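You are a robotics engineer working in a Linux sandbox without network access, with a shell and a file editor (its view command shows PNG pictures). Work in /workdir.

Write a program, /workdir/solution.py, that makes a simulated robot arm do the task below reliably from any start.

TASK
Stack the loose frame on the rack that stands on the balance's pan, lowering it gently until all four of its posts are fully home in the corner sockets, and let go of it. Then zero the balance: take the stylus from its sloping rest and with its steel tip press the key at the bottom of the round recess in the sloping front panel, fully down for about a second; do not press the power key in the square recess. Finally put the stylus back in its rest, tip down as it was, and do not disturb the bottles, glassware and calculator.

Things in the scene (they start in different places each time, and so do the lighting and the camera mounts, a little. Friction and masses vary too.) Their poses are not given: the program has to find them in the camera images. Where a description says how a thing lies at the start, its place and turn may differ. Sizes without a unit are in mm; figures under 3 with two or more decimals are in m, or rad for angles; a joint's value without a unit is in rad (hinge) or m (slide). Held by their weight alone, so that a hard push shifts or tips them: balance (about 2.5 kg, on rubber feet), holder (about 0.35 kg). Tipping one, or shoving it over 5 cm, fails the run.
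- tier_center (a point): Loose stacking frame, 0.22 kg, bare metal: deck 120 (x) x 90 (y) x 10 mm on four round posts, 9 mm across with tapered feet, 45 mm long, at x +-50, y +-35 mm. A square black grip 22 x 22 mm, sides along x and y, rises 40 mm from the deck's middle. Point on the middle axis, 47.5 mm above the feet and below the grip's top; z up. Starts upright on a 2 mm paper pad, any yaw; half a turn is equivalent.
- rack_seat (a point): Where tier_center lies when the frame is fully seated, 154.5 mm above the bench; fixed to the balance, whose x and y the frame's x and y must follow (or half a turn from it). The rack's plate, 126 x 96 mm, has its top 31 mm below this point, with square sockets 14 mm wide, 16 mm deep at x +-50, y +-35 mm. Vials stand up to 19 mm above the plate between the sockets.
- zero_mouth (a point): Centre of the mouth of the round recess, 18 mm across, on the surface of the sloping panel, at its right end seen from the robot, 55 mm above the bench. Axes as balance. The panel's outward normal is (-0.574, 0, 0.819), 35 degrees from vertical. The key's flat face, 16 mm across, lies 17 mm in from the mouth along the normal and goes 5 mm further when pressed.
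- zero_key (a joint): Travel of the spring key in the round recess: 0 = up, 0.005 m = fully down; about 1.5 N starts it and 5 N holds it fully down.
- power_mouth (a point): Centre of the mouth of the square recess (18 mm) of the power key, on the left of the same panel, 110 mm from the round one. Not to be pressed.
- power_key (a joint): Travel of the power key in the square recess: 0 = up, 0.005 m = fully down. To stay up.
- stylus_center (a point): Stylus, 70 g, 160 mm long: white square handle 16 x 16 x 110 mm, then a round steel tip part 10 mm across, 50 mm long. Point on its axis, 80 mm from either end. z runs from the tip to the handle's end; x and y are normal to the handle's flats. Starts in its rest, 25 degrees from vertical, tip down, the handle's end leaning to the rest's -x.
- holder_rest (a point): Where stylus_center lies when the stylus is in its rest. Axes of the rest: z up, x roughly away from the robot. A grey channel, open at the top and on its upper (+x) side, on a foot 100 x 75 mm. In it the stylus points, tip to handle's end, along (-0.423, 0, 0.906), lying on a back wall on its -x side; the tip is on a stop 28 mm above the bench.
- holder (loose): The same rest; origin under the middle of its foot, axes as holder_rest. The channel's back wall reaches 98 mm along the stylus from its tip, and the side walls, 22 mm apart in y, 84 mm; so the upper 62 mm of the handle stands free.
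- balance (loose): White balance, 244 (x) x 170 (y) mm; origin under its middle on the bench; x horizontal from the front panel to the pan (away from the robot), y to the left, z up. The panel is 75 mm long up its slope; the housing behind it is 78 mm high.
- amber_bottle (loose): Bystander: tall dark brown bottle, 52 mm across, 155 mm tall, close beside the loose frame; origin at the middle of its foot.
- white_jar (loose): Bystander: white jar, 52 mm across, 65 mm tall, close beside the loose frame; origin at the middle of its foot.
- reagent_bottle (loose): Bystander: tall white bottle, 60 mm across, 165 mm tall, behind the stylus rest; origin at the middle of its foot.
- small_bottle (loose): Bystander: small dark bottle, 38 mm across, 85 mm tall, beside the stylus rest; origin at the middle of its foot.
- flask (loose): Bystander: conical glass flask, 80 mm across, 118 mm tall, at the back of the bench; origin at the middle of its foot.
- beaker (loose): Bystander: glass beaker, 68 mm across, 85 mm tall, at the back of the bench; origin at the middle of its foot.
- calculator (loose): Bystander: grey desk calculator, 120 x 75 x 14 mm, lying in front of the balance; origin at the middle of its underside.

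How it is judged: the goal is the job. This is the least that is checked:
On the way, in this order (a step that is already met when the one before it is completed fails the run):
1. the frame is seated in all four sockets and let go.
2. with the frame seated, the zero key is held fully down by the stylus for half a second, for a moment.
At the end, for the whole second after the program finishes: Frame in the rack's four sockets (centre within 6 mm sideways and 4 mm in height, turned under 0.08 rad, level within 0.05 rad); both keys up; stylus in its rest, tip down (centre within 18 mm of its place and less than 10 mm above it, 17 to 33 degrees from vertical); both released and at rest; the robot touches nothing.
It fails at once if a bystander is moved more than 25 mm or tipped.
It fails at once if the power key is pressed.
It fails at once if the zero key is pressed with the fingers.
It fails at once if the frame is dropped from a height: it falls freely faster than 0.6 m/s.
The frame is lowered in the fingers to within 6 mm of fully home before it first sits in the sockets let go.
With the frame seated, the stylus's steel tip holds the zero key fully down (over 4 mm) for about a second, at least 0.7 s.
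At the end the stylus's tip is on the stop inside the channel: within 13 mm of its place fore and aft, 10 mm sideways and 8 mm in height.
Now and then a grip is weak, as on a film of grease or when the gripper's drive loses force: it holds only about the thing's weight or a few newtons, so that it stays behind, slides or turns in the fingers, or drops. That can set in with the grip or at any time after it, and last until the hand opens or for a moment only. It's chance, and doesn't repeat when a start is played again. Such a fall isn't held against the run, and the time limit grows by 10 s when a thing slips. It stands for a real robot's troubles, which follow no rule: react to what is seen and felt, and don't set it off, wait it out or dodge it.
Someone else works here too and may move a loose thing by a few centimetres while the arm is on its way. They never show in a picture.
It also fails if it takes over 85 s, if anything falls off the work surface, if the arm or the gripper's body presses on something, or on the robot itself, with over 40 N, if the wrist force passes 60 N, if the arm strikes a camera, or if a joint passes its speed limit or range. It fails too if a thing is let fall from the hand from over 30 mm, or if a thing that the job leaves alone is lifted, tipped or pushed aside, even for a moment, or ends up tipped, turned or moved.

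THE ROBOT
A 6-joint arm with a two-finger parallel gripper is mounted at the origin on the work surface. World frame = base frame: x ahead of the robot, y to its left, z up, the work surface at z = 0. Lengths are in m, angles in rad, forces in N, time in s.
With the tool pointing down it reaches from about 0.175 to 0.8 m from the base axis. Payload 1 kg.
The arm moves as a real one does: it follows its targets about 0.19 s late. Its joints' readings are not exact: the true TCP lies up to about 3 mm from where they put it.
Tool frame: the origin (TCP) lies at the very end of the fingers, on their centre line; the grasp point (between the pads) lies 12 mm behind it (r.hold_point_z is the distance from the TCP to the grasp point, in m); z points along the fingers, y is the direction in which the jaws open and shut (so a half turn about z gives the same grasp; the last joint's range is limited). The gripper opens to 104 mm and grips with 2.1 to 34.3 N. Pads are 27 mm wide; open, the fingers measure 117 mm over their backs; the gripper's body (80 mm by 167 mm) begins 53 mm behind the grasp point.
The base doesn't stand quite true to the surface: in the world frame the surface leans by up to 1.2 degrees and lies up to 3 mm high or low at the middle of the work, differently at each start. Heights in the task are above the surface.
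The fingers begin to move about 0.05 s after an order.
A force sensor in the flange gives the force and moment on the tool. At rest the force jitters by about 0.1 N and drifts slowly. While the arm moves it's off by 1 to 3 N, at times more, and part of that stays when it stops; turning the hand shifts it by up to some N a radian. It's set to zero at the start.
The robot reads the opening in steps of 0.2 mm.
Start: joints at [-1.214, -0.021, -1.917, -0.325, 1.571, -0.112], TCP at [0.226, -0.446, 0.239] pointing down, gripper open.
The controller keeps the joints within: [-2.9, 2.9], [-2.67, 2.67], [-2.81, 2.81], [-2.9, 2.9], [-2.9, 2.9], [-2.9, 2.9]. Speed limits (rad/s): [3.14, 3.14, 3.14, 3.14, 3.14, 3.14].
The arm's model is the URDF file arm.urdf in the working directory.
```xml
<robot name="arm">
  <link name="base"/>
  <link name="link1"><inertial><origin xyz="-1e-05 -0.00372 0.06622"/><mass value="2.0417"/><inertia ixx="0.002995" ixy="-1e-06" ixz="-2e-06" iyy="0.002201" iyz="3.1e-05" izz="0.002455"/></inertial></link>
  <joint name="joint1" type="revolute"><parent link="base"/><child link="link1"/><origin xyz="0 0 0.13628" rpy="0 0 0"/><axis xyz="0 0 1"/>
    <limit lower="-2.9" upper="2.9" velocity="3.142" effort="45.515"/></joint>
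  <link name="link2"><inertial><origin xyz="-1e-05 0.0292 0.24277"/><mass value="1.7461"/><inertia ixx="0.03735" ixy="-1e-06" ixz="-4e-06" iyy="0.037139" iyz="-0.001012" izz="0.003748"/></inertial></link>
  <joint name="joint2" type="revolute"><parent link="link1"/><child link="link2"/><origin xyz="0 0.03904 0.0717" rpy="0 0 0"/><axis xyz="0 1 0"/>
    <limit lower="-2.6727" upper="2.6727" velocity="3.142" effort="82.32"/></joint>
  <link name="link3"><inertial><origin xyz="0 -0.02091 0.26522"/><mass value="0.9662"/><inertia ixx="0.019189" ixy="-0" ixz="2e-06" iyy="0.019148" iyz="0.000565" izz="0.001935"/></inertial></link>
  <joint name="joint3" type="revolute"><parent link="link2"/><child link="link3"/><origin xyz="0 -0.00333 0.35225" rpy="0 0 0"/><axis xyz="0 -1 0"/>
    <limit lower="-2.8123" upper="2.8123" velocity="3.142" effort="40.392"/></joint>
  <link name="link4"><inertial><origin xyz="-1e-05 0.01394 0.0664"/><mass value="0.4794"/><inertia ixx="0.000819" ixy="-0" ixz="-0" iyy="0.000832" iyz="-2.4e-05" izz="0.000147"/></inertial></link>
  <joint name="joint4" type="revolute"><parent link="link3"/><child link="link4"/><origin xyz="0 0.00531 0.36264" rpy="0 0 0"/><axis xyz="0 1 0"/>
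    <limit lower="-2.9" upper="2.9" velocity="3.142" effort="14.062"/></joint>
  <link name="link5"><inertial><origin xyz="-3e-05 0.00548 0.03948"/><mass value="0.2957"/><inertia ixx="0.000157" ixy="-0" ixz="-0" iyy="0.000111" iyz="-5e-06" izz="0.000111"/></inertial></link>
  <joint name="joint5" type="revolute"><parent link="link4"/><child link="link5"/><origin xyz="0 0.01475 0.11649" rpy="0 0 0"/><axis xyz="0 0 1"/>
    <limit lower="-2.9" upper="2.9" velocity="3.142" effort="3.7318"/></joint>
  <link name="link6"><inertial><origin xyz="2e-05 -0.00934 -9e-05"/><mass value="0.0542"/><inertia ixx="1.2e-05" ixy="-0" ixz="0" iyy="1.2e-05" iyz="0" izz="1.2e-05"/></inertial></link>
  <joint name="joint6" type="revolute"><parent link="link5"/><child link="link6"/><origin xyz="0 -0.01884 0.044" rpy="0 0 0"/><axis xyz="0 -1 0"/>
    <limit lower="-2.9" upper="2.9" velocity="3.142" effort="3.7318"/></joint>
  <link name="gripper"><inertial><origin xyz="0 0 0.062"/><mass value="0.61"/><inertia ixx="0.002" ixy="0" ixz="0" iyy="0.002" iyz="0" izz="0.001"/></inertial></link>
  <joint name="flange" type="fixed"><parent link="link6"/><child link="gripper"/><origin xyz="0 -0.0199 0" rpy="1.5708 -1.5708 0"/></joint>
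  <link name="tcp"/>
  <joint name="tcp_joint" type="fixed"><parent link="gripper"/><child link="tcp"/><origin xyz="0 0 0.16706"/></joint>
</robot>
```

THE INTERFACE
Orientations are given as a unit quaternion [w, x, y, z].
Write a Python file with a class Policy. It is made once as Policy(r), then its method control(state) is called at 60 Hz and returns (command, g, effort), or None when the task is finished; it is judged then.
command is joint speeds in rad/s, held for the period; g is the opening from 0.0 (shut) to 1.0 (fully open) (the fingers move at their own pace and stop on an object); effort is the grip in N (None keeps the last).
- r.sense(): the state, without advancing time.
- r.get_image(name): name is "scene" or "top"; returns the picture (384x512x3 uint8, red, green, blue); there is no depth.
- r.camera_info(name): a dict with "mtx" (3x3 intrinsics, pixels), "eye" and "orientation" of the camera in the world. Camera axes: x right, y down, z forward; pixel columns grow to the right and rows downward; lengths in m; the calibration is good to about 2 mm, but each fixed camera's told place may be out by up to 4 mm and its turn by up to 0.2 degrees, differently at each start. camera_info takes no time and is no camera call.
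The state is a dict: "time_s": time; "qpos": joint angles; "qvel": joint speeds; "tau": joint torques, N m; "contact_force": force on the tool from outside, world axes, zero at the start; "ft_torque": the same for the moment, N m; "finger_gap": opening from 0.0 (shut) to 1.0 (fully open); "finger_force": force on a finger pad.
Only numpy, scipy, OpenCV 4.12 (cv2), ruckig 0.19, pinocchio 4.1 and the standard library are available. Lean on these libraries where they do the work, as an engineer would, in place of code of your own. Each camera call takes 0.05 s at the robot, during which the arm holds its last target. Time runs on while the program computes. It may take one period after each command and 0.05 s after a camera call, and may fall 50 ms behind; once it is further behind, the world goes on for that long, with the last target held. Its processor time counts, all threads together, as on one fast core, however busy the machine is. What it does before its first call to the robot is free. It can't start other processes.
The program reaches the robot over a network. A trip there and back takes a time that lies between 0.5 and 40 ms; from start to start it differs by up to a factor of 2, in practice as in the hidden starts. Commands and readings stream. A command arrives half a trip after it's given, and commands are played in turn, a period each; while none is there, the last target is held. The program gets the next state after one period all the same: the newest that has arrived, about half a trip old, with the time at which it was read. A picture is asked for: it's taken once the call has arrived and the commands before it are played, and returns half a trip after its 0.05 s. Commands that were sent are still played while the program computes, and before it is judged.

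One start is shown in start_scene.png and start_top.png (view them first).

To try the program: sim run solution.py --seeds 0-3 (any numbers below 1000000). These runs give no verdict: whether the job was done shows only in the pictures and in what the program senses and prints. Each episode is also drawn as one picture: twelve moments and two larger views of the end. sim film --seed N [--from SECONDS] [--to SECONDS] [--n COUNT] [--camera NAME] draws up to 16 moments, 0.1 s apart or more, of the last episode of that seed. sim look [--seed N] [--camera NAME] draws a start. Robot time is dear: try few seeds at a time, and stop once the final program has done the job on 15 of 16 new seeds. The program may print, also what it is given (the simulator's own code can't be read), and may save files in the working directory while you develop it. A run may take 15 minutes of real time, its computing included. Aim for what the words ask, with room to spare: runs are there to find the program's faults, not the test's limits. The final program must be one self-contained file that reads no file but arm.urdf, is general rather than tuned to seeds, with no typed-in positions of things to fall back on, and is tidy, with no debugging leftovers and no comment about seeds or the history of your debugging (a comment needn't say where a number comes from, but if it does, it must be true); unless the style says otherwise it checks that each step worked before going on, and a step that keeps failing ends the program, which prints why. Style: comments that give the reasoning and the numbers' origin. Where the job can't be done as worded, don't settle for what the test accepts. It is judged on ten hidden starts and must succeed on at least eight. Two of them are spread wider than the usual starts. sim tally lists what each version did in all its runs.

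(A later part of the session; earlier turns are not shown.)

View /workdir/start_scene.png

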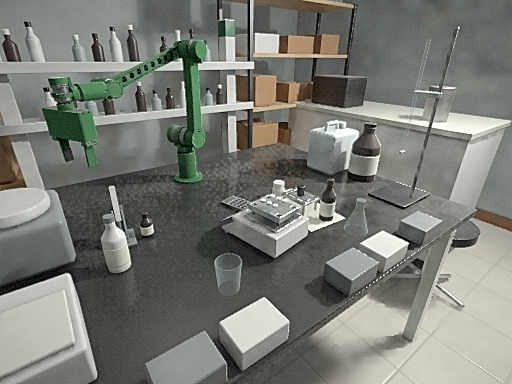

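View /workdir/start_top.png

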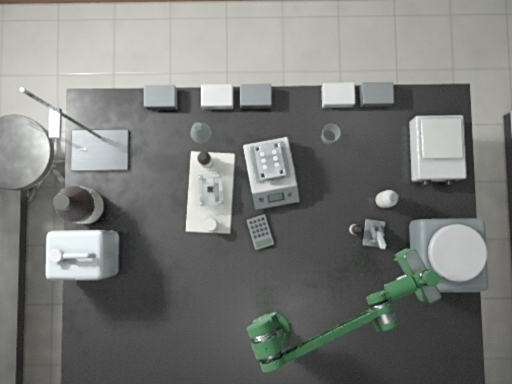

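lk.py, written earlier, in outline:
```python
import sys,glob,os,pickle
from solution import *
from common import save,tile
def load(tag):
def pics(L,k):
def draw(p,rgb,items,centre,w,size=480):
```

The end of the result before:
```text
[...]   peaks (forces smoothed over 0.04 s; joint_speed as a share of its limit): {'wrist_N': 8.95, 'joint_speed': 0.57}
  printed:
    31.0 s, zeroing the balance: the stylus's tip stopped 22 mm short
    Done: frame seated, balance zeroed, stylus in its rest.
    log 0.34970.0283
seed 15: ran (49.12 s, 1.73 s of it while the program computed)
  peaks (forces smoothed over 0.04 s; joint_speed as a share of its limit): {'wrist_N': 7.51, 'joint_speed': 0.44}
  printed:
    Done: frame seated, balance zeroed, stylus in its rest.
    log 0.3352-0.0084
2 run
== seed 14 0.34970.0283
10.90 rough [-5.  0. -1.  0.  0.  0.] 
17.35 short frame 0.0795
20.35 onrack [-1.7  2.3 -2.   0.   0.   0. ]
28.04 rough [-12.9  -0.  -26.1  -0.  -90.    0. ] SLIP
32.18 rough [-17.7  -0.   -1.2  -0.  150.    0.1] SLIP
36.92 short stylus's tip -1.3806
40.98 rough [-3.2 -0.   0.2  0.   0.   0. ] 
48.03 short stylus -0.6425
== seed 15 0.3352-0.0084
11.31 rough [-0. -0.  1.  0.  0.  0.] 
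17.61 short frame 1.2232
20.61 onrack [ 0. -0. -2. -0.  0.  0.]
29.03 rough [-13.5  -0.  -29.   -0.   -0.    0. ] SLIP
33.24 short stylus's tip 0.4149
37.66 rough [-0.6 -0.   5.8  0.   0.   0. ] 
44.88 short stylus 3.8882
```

```bash
cd /workdir; cat > lk3.py <<'E'
from lk import *
out=[]
def add(f,ks,w=40,cen=None):
    L=pickle.load(open(glob.glob(f)[0],'rb'))
    for k in ks:
        if isinstance(k,float): k=int(np.argmin([abs(l['st']['time_s']-k) for l in L['looks']]))
        P=pics(L,k);fs=[f for f in L['fits'] if f[0]==k];it=[(globals()[n],T) for f in fs[-1:] for n,T in zip(f[1],f[2])]
        c=it[0][1][:3,3]+[0,0,.04]
        for p,n in zip(P,('top','scene')): out.append(draw(p,L['looks'][k]['im'][n],it,c,w))
    return L
if __name__=='__main__':
  L=add('lA/0.3497*',[15.]);print('\n'.join(L['ev'][14:40]));trace(L,17.3,18.2,6)
  L=add('lB/0.3497*',[31.]);print('\n'.join(L['ev'][-7:]))
  L=add('lB/0.3352*',[32.]);print('\n'.join(L['ev'][-7:]))
  add('lC/0.3352*',[50.8],28);add('lF/0.3497*',[28.],28);add('lE/0.3497*',[10.9],28)
  save('a.png',tile(out,4))
  L=pickle.load(open(glob.glob('lE/0.3497*')[0],'rb'));print('\n'.join(e for e in L['ev'] if '< push' in e or 'fit FRAME' in e))
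E
python3 lk3.py
```

View /workdir/a.png

```text
5.08   like None
5.08   like 0.9974
7.11 > grip
7.49 < grip None tool [ 555.   264.4   63.1 3137.5   -4.9 -487.9] F [-0.041   0.1027  1.2085] gap 22.2857 33.5102
12.32   sight [-0.0985  0.3941] [-0.0268  0.1155]
12.32   sight [ 0.2115 -0.    ] [ 0.0455 -0.0281]
12.32 look 3
12.32 find 0.6828 [674.   12.   -0.2  -6.8  -0.7 160. ] moved [0. 0.]
12.32 find 0.4166 [ 428.   228.    -0.4   -6.6   -1.8 1440. ] moved [-72. 228.]
12.32 find 0.3061 [ 628.8   12.8  123.3   -6.8   -0.7 1600. ] moved [-45.   0.]
14.93   sight [-0.2956 -0.0985] [-0.1438 -0.0236]
14.93   sight [ 0.4036 -0.7265] [ 0.1909 -0.3571]
14.93 look 4
14.93 fit BALANCE [670.7  11.2  -0.2  -6.7  -0.4 162.5] q[0.96 0.82] FULL_REST [ 440.2 -329.4    1.7   -5.8   -3.5 -313.1] q[0.84 0.68]
14.93 find 0.4147 [ 428.   225.    -0.    -2.3    6.3 1530. ] moved [ 0. -3.]
14.93 fit FRAME [ 425.4  226.3   -0.    -1.9    6.5 1516.5] q[0.31]
16.60 look 5
16.60   like 0.9357
16.60   like 0.9915
20.62   sight [0.0986 0.0986] [0.0139 0.0448]
20.62   sight [ 0.2421 -0.4841] [ 0.1846 -0.3704]
20.62 look 6
20.62 fit BALANCE [670.7  11.1  -0.4  -6.8  -0.2 162.4] q[0.96 0.81] FULL_REST [ 440.2 -329.5    1.5   -5.9   -3.3 -313.4] q[0.81 0.68]
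20.62 find 0.4336 [  425.4   232.3    -0.2    -1.7     6.6 -1661.6] moved [0. 6.]
20.62 fit FRAME [  424.9   228.8    -0.2     2.     -6.5 -1677.3] q[0.29]
22.27 look 7
17.33 [425.48 227.3  121.78] [-0.15 -0.63 -9.  ] [ 0.21  1.05 -0.51] [ 0.03  0.02 -0.01] 65.9 0.0
17.43 [425.46 227.28 116.56] [-0.13 -0.61 -7.93] [0.25 0.68 0.9 ] [ 0.02  0.02 -0.04] 65.9 0.0
17.53 [425.59 227.34 113.15] [ -0.26  -0.67 -10.52] [ 0.15 -0.02  0.41] [ 0.01  0.03 -0.02] 65.9 0.0
17.63 [425.41 227.26 108.32] [ -0.08  -0.59 -11.69] [-0.14  0.12  0.34] [ 0.02  0.03 -0.01] 65.9 0.0
17.73 [425.22 227.18 102.64] [  0.11  -0.52 -12.01] [0.29 1.52 0.23] [ 0.02  0.02 -0.02] 65.9 0.0
17.83 [427.16 227.06  98.7 ] [ -1.83  -0.4  -14.07] [0.17 0.52 5.68] [ 0.02 -0.29 -0.03] 66.1 2.0
17.93 [427.59 227.05  94.18] [ 0.48  0.23 11.59] [3.1  0.07 2.76] [-0.04 -0.51 -0.03] 66.1 1.2
18.03 [424.93 226.58  94.87] [ 3.13  0.69 10.91] [ 1.22  0.1  -0.75] [-0.   -0.05 -0.03] 66.1 0.2
18.13 [425.35 226.68  99.27] [2.71 0.6  6.5 ] [1.22 0.42 0.06] [ 0.01 -0.07 -0.01] 66.1 0.2
43.00 find 0.7071 [ 440.6 -329.4    1.2   -5.2   -2.9 -312.2] moved [0. 0.]
43.00 fit REST [ 440.8 -329.4    1.3   -5.2   -2.9 -310.5] q[0.91 0.35]
44.68   sight [0.2958 0.493 ] [0.195  0.3281]
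44.68   sight [0.4226 0.    ] [0.2421 0.0139]
44.68 look 14
44.68 find 0.7001 [  440.    -33.      7.4 -1764.8 -1564.9  2014.8] moved [-60. -33.]
44.68 fit STYLUS [  440.6   -34.5     7.5 -1527.7 -1564.9  1764.8] q[0.79]
41.01 find 0.6612 [ 599.8 -304.6   -8.4   12.7   -1.9  258.5] moved [0. 0.]
41.01 fit REST [ 599.9 -304.6   -7.6   12.6   -2.1  259.8] q[0.88 0.46]
42.55   sight [0.     0.3976] [-0.0202  0.2287]
42.55   sight [0.4287 0.2144] [0.2216 0.1261]
42.55 look 14
42.55 find 0.7482 [  404.     96.      3.7  1463.8 -1558.  -1113.8] moved [-96.  96.]
42.55 fit STYLUS [  405.8    96.      5.   1802.3 -1558.  -1463.8] q[0.95]
3.35 fit FRAME [ 555.8  262.4    0.2    4.8    4.4 2645.3] q[0.65]
10.88 fit FRAME [  436.2   -25.3   189.      0.3     0.7 -2979.6] q[0.53 0.76] BALANCE [671.4  10.4  -0.2  -6.1  -0.2 162.9] q[0.96 0.79]
15.43 < push True tool [ 667.1   18.2  187.4 3131.6   -4.1  164.9] F [-0.9241 -0.1754  4.1722] gap 22.2857 33.5672
18.62 fit FRAME [  427.6   -22.2   189.2     6.6     0.5 -2978. ] q[0.72 0.75] BALANCE [671.3  10.8  -1.   -6.1  -0.1 162.6] q[0.96 0.8 ]
23.22 < push True tool [ 664.2   18.2  187.4 3131.2   -4.1  166.2] F [-0.9489  0.3338  4.0074] gap 22.2857 33.5635
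25.70 < push True tool [ 672.    19.5  187.5 3132.3   -4.2  165.1] F [-0.708   0.1729  4.1163] gap 22.2857 33.5493
28.25 < push True tool [ 668.6   15.3  186.8 3135.2   -3.8  166.4] F [-0.065   0.0043  4.0501] gap 22.2857 33.5678
30.73 < push True tool [ 667.4   23.1  187.4 3132.2   -4.2  165.4] F [-0.5966  0.328   4.1266] gap 22.2857 33.5479
33.25 < push True tool [ 660.3   17.7  187.4 3133.6   -4.6  165.4] F [-1.1957 -0.2723  4.254 ] gap 22.2857 33.5676
35.85 < push True tool [ 675.9   20.3  187.6 3131.2   -3.8  166.1] F [-0.6324  0.1995  4.1038] gap 22.2857 33.5461
39.09 fit FRAME [  428.3   -21.4   190.2     6.6     0.5 -2977.7] q[0.81 0.68] BALANCE [671.2  10.6  -1.   -6.1   0.1 162.2] q[0.95 0.8 ]
43.62 < push True tool [ 664.4   18.   187.4 3131.5   -3.7  166.9] F [-0.6846 -0.042   4.0081] gap 22.2857 33.5638
46.13 < push True tool [ 672.2   19.4  187.5 3133.4   -3.9  166. ] F [-0.2344  0.4534  4.2666] gap 22.2857 33.5513
48.65 < push True tool [ 668.9   15.1  186.6 3135.6   -4.   167.4] F [-0.2342 -0.0406  4.0321] gap 22.2857 33.5714
51.17 < push True tool [ 667.7   22.8  187.5 3132.8   -4.2  167.5] F [-0.9161  0.4689  4.1074] gap 22.2857 33.5568
53.67 < push True tool [ 660.5   17.6  187.4 3133.9   -4.6  166.6] F [-1.4728 -0.2511  4.011 ] gap 22.2857 33.5698
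56.25 < push True tool [ 676.2   20.1  187.6 3131.5   -3.8  167.1] F [-0.6116 -0.1422  4.1745] gap 22.2857 33.5458
59.50 fit FRAME [  429.    -21.4   189.8     6.5     0.4 -2978.2] q[0.83 0.69] BALANCE [671.2  10.2  -0.7  -6.1  -0.  162.3] q[0.95 0.79]
64.16 < push True tool [ 663.9   17.6  187.4 3131.6   -4.   169. ] F [-1.0515  0.1744  4.1535] gap 22.2857 33.5659
66.69 < push True tool [ 671.7   18.9  187.5 3132.9   -3.8  167.5] F [-0.5232  0.1188  4.0043] gap 22.2857 33.5505
69.29 < push True tool [ 668.2   14.6  186.5 3135.7   -3.5  169. ] F [-0.2787 -0.0808  4.0929] gap 22.2857 33.5678
71.84 < push True tool [ 667.1   22.3  187.5 3132.9   -3.9  168.5] F [-0.5754  0.5772  4.0332] gap 22.2857 33.5483
74.42 < push True tool [ 659.9   17.1  187.4 3133.8   -4.3  168.1] F [-0.9754 -0.4539  4.2053] gap 22.2857 33.5682
77.11 < push True tool [ 675.6   19.6  187.6 3131.6   -3.7  168.4] F [-0.2978 -0.1029  4.0436] gap 22.2857 33.5462
80.38 fit FRAME [  428.3   -22.    190.1     6.5     0.5 -2977.9] q[0.72 0.67] BALANCE [671.1  10.5  -0.9  -6.1  -0.1 162.2] q[0.95 0.79]
```

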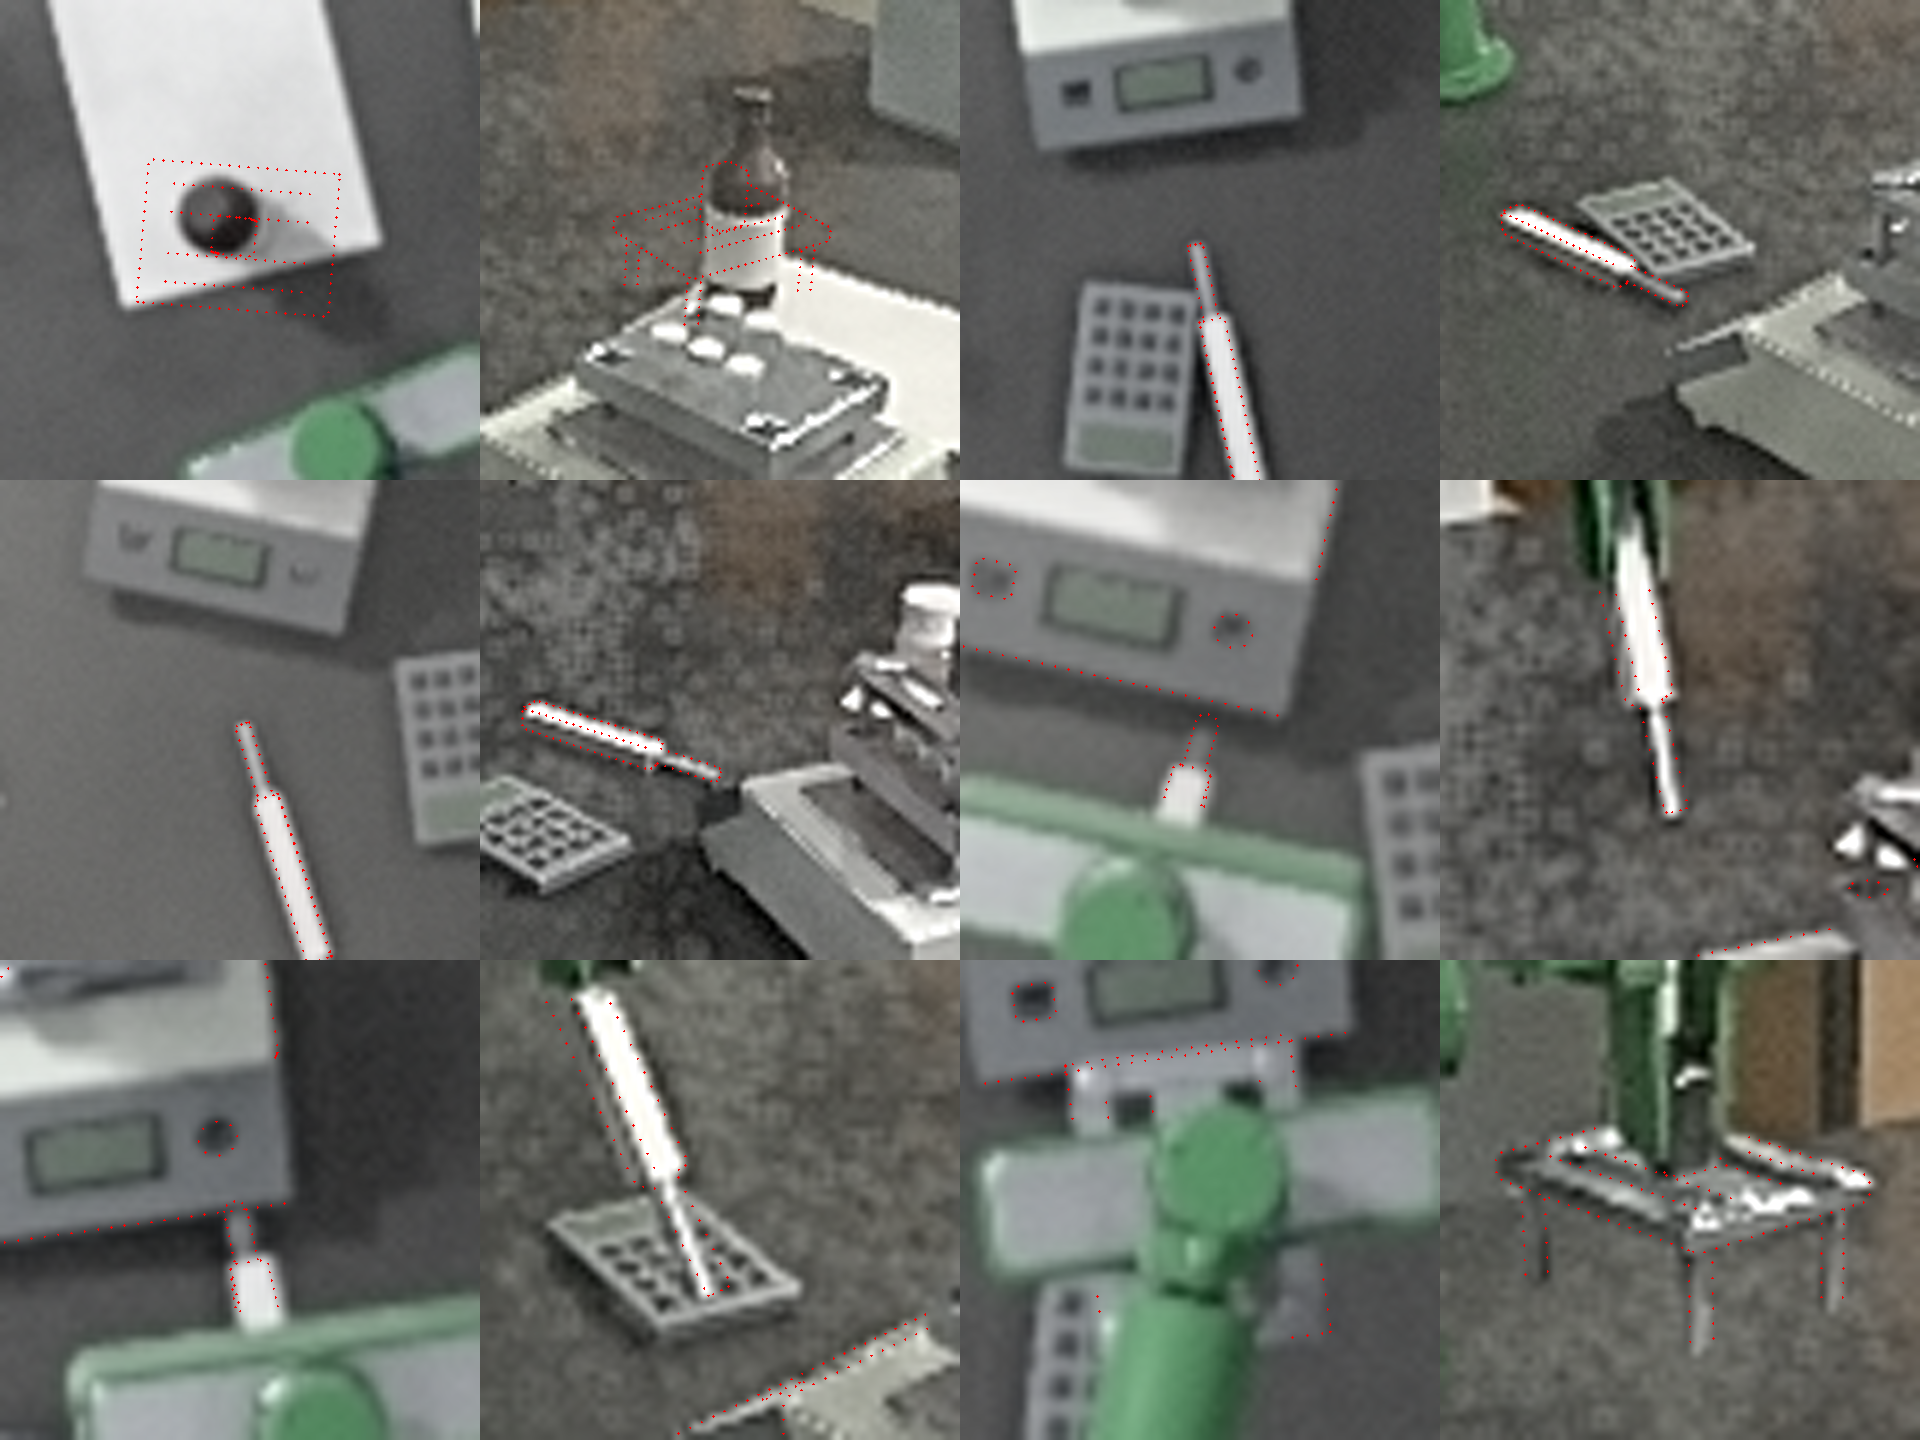

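```bash
cd /workdir; cat > t9.py <<'E'
from lk3 import *
for d in('lC/0.3352*','lE/0.3352*'):
    L=pickle.load(open(glob.glob(d)[0],'rb'));print(d,[(round(st['time_s'],1),round(st['finger_force'])) for (st,q,z,o),(s0,*_) in zip(L['ticks'][1:],L['ticks']) if o==0 and abs(st['finger_force']-s0['finger_force'])>3])
    print('\n'.join(e for e in L['ev'] if '< push' in e and float(e.split()[0])>44))
L=pickle.load(open(glob.glob('lA/0.3497*')[0],'rb'));save('a.png',cv2.resize(np.hstack(list(L['looks'][3]['im'].values())),None,fx=1.8,fy=1.8))
E
python3 t9.py
```

View /workdir/a.png

```text
lC/0.3352* [(7.6, 34), (24.4, 34), (26.4, 2), (46.3, 34), (50.0, 19), (50.0, 12), (50.1, 34)]
53.39 < push True tool [  442.6    66.    142.7 -3127.7  -172.   -206.4] F [-4.6343 -0.0073  5.3753] gap 15.8095 34.0056
59.73 < push True tool [  459.     62.9   128.3 -3128.8  -171.7  -202.6] F [-4.3098  0.4499  5.1937] gap 15.8095 34.0026
71.79 < push True tool [  580.2  -310.7   121.8 -3131.     -1.4   240. ] F [-1.9764  0.041   1.3794] gap 15.8095 34.002
lE/0.3352* [(7.5, 34), (39.6, 34), (42.7, 25), (42.8, 14), (42.8, 9), (42.8, 34)]
46.65 < push True tool [  442.4    72.    142.1 -3129.5  -172.   -203.5] F [-5.2649  0.3825  5.2105] gap 15.8095 34.0045
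51.11 < push True tool [  447.1    70.9   145.  -3129.3  -172.3  -203.7] F [-5.7363 -0.4648  5.2642] gap 15.8095 34.0032
53.24 < push True tool [  437.9    72.8   139.2 -3129.7  -170.6  -203.8] F [-5.5273  0.2985  5.1226] gap 15.8095 34.0031
55.34 < push True tool [  443.6    76.9   142.6 -3129.6  -171.9  -203. ] F [-4.382   0.4534  5.5044] gap 15.8095 34.0032
57.52 < push True tool [  441.6    66.8   141.7 -3129.3  -171.3  -204.4] F [-4.6862  0.0286  5.1789] gap 15.8095 33.9996
59.69 < push True tool [  450.7    70.2   148.1 -3129.4  -171.9  -203.7] F [-4.8597  0.5259  5.9688] gap 15.8095 33.9997
61.99 < push True tool [  434.     73.6   136.3 -3129.9  -170.7  -203.1] F [-5.5469  0.6463  4.9769] gap 15.8095 34.002
66.47 < push True tool [  447.8    70.7   145.3 -3129.3  -172.2  -203. ] F [-5.3242  0.0589  5.117 ] gap 15.8095 33.9968
68.58 < push True tool [  438.6    72.7   139.5 -3129.8  -170.6  -202.7] F [-5.1502 -0.1032  4.9347] gap 15.8095 33.9976
70.68 < push True tool [  444.3    76.7   142.9 -3129.5  -172.   -202.6] F [-5.6957  0.5397  6.0774] gap 15.8095 33.9934
72.88 < push True tool [  442.4    66.7   142.  -3129.2  -171.5  -203.9] F [-4.8118 -0.023   5.5917] gap 15.8095 33.9923
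75.05 < push True tool [  451.4    70.1   148.4 -3129.5  -171.9  -202.7] F [-3.8797  0.2829  5.2664] gap 15.8095 33.9921
77.35 < push True tool [  434.6    73.4   136.6 -3129.8  -170.6  -202.9] F [-4.6433  0.4155  5.0895] gap 15.8095 33.9933
81.83 < push True tool [  448.5    70.5   145.5 -3129.2  -172.1  -203. ] F [-4.3439 -0.0539  5.0444] gap 15.8095 33.9912
83.95 < push True tool [  439.3    72.5   139.8 -3129.8  -170.5  -202.6] F [-5.1578  0.6506  4.4291] gap 15.8095 33.9924
```

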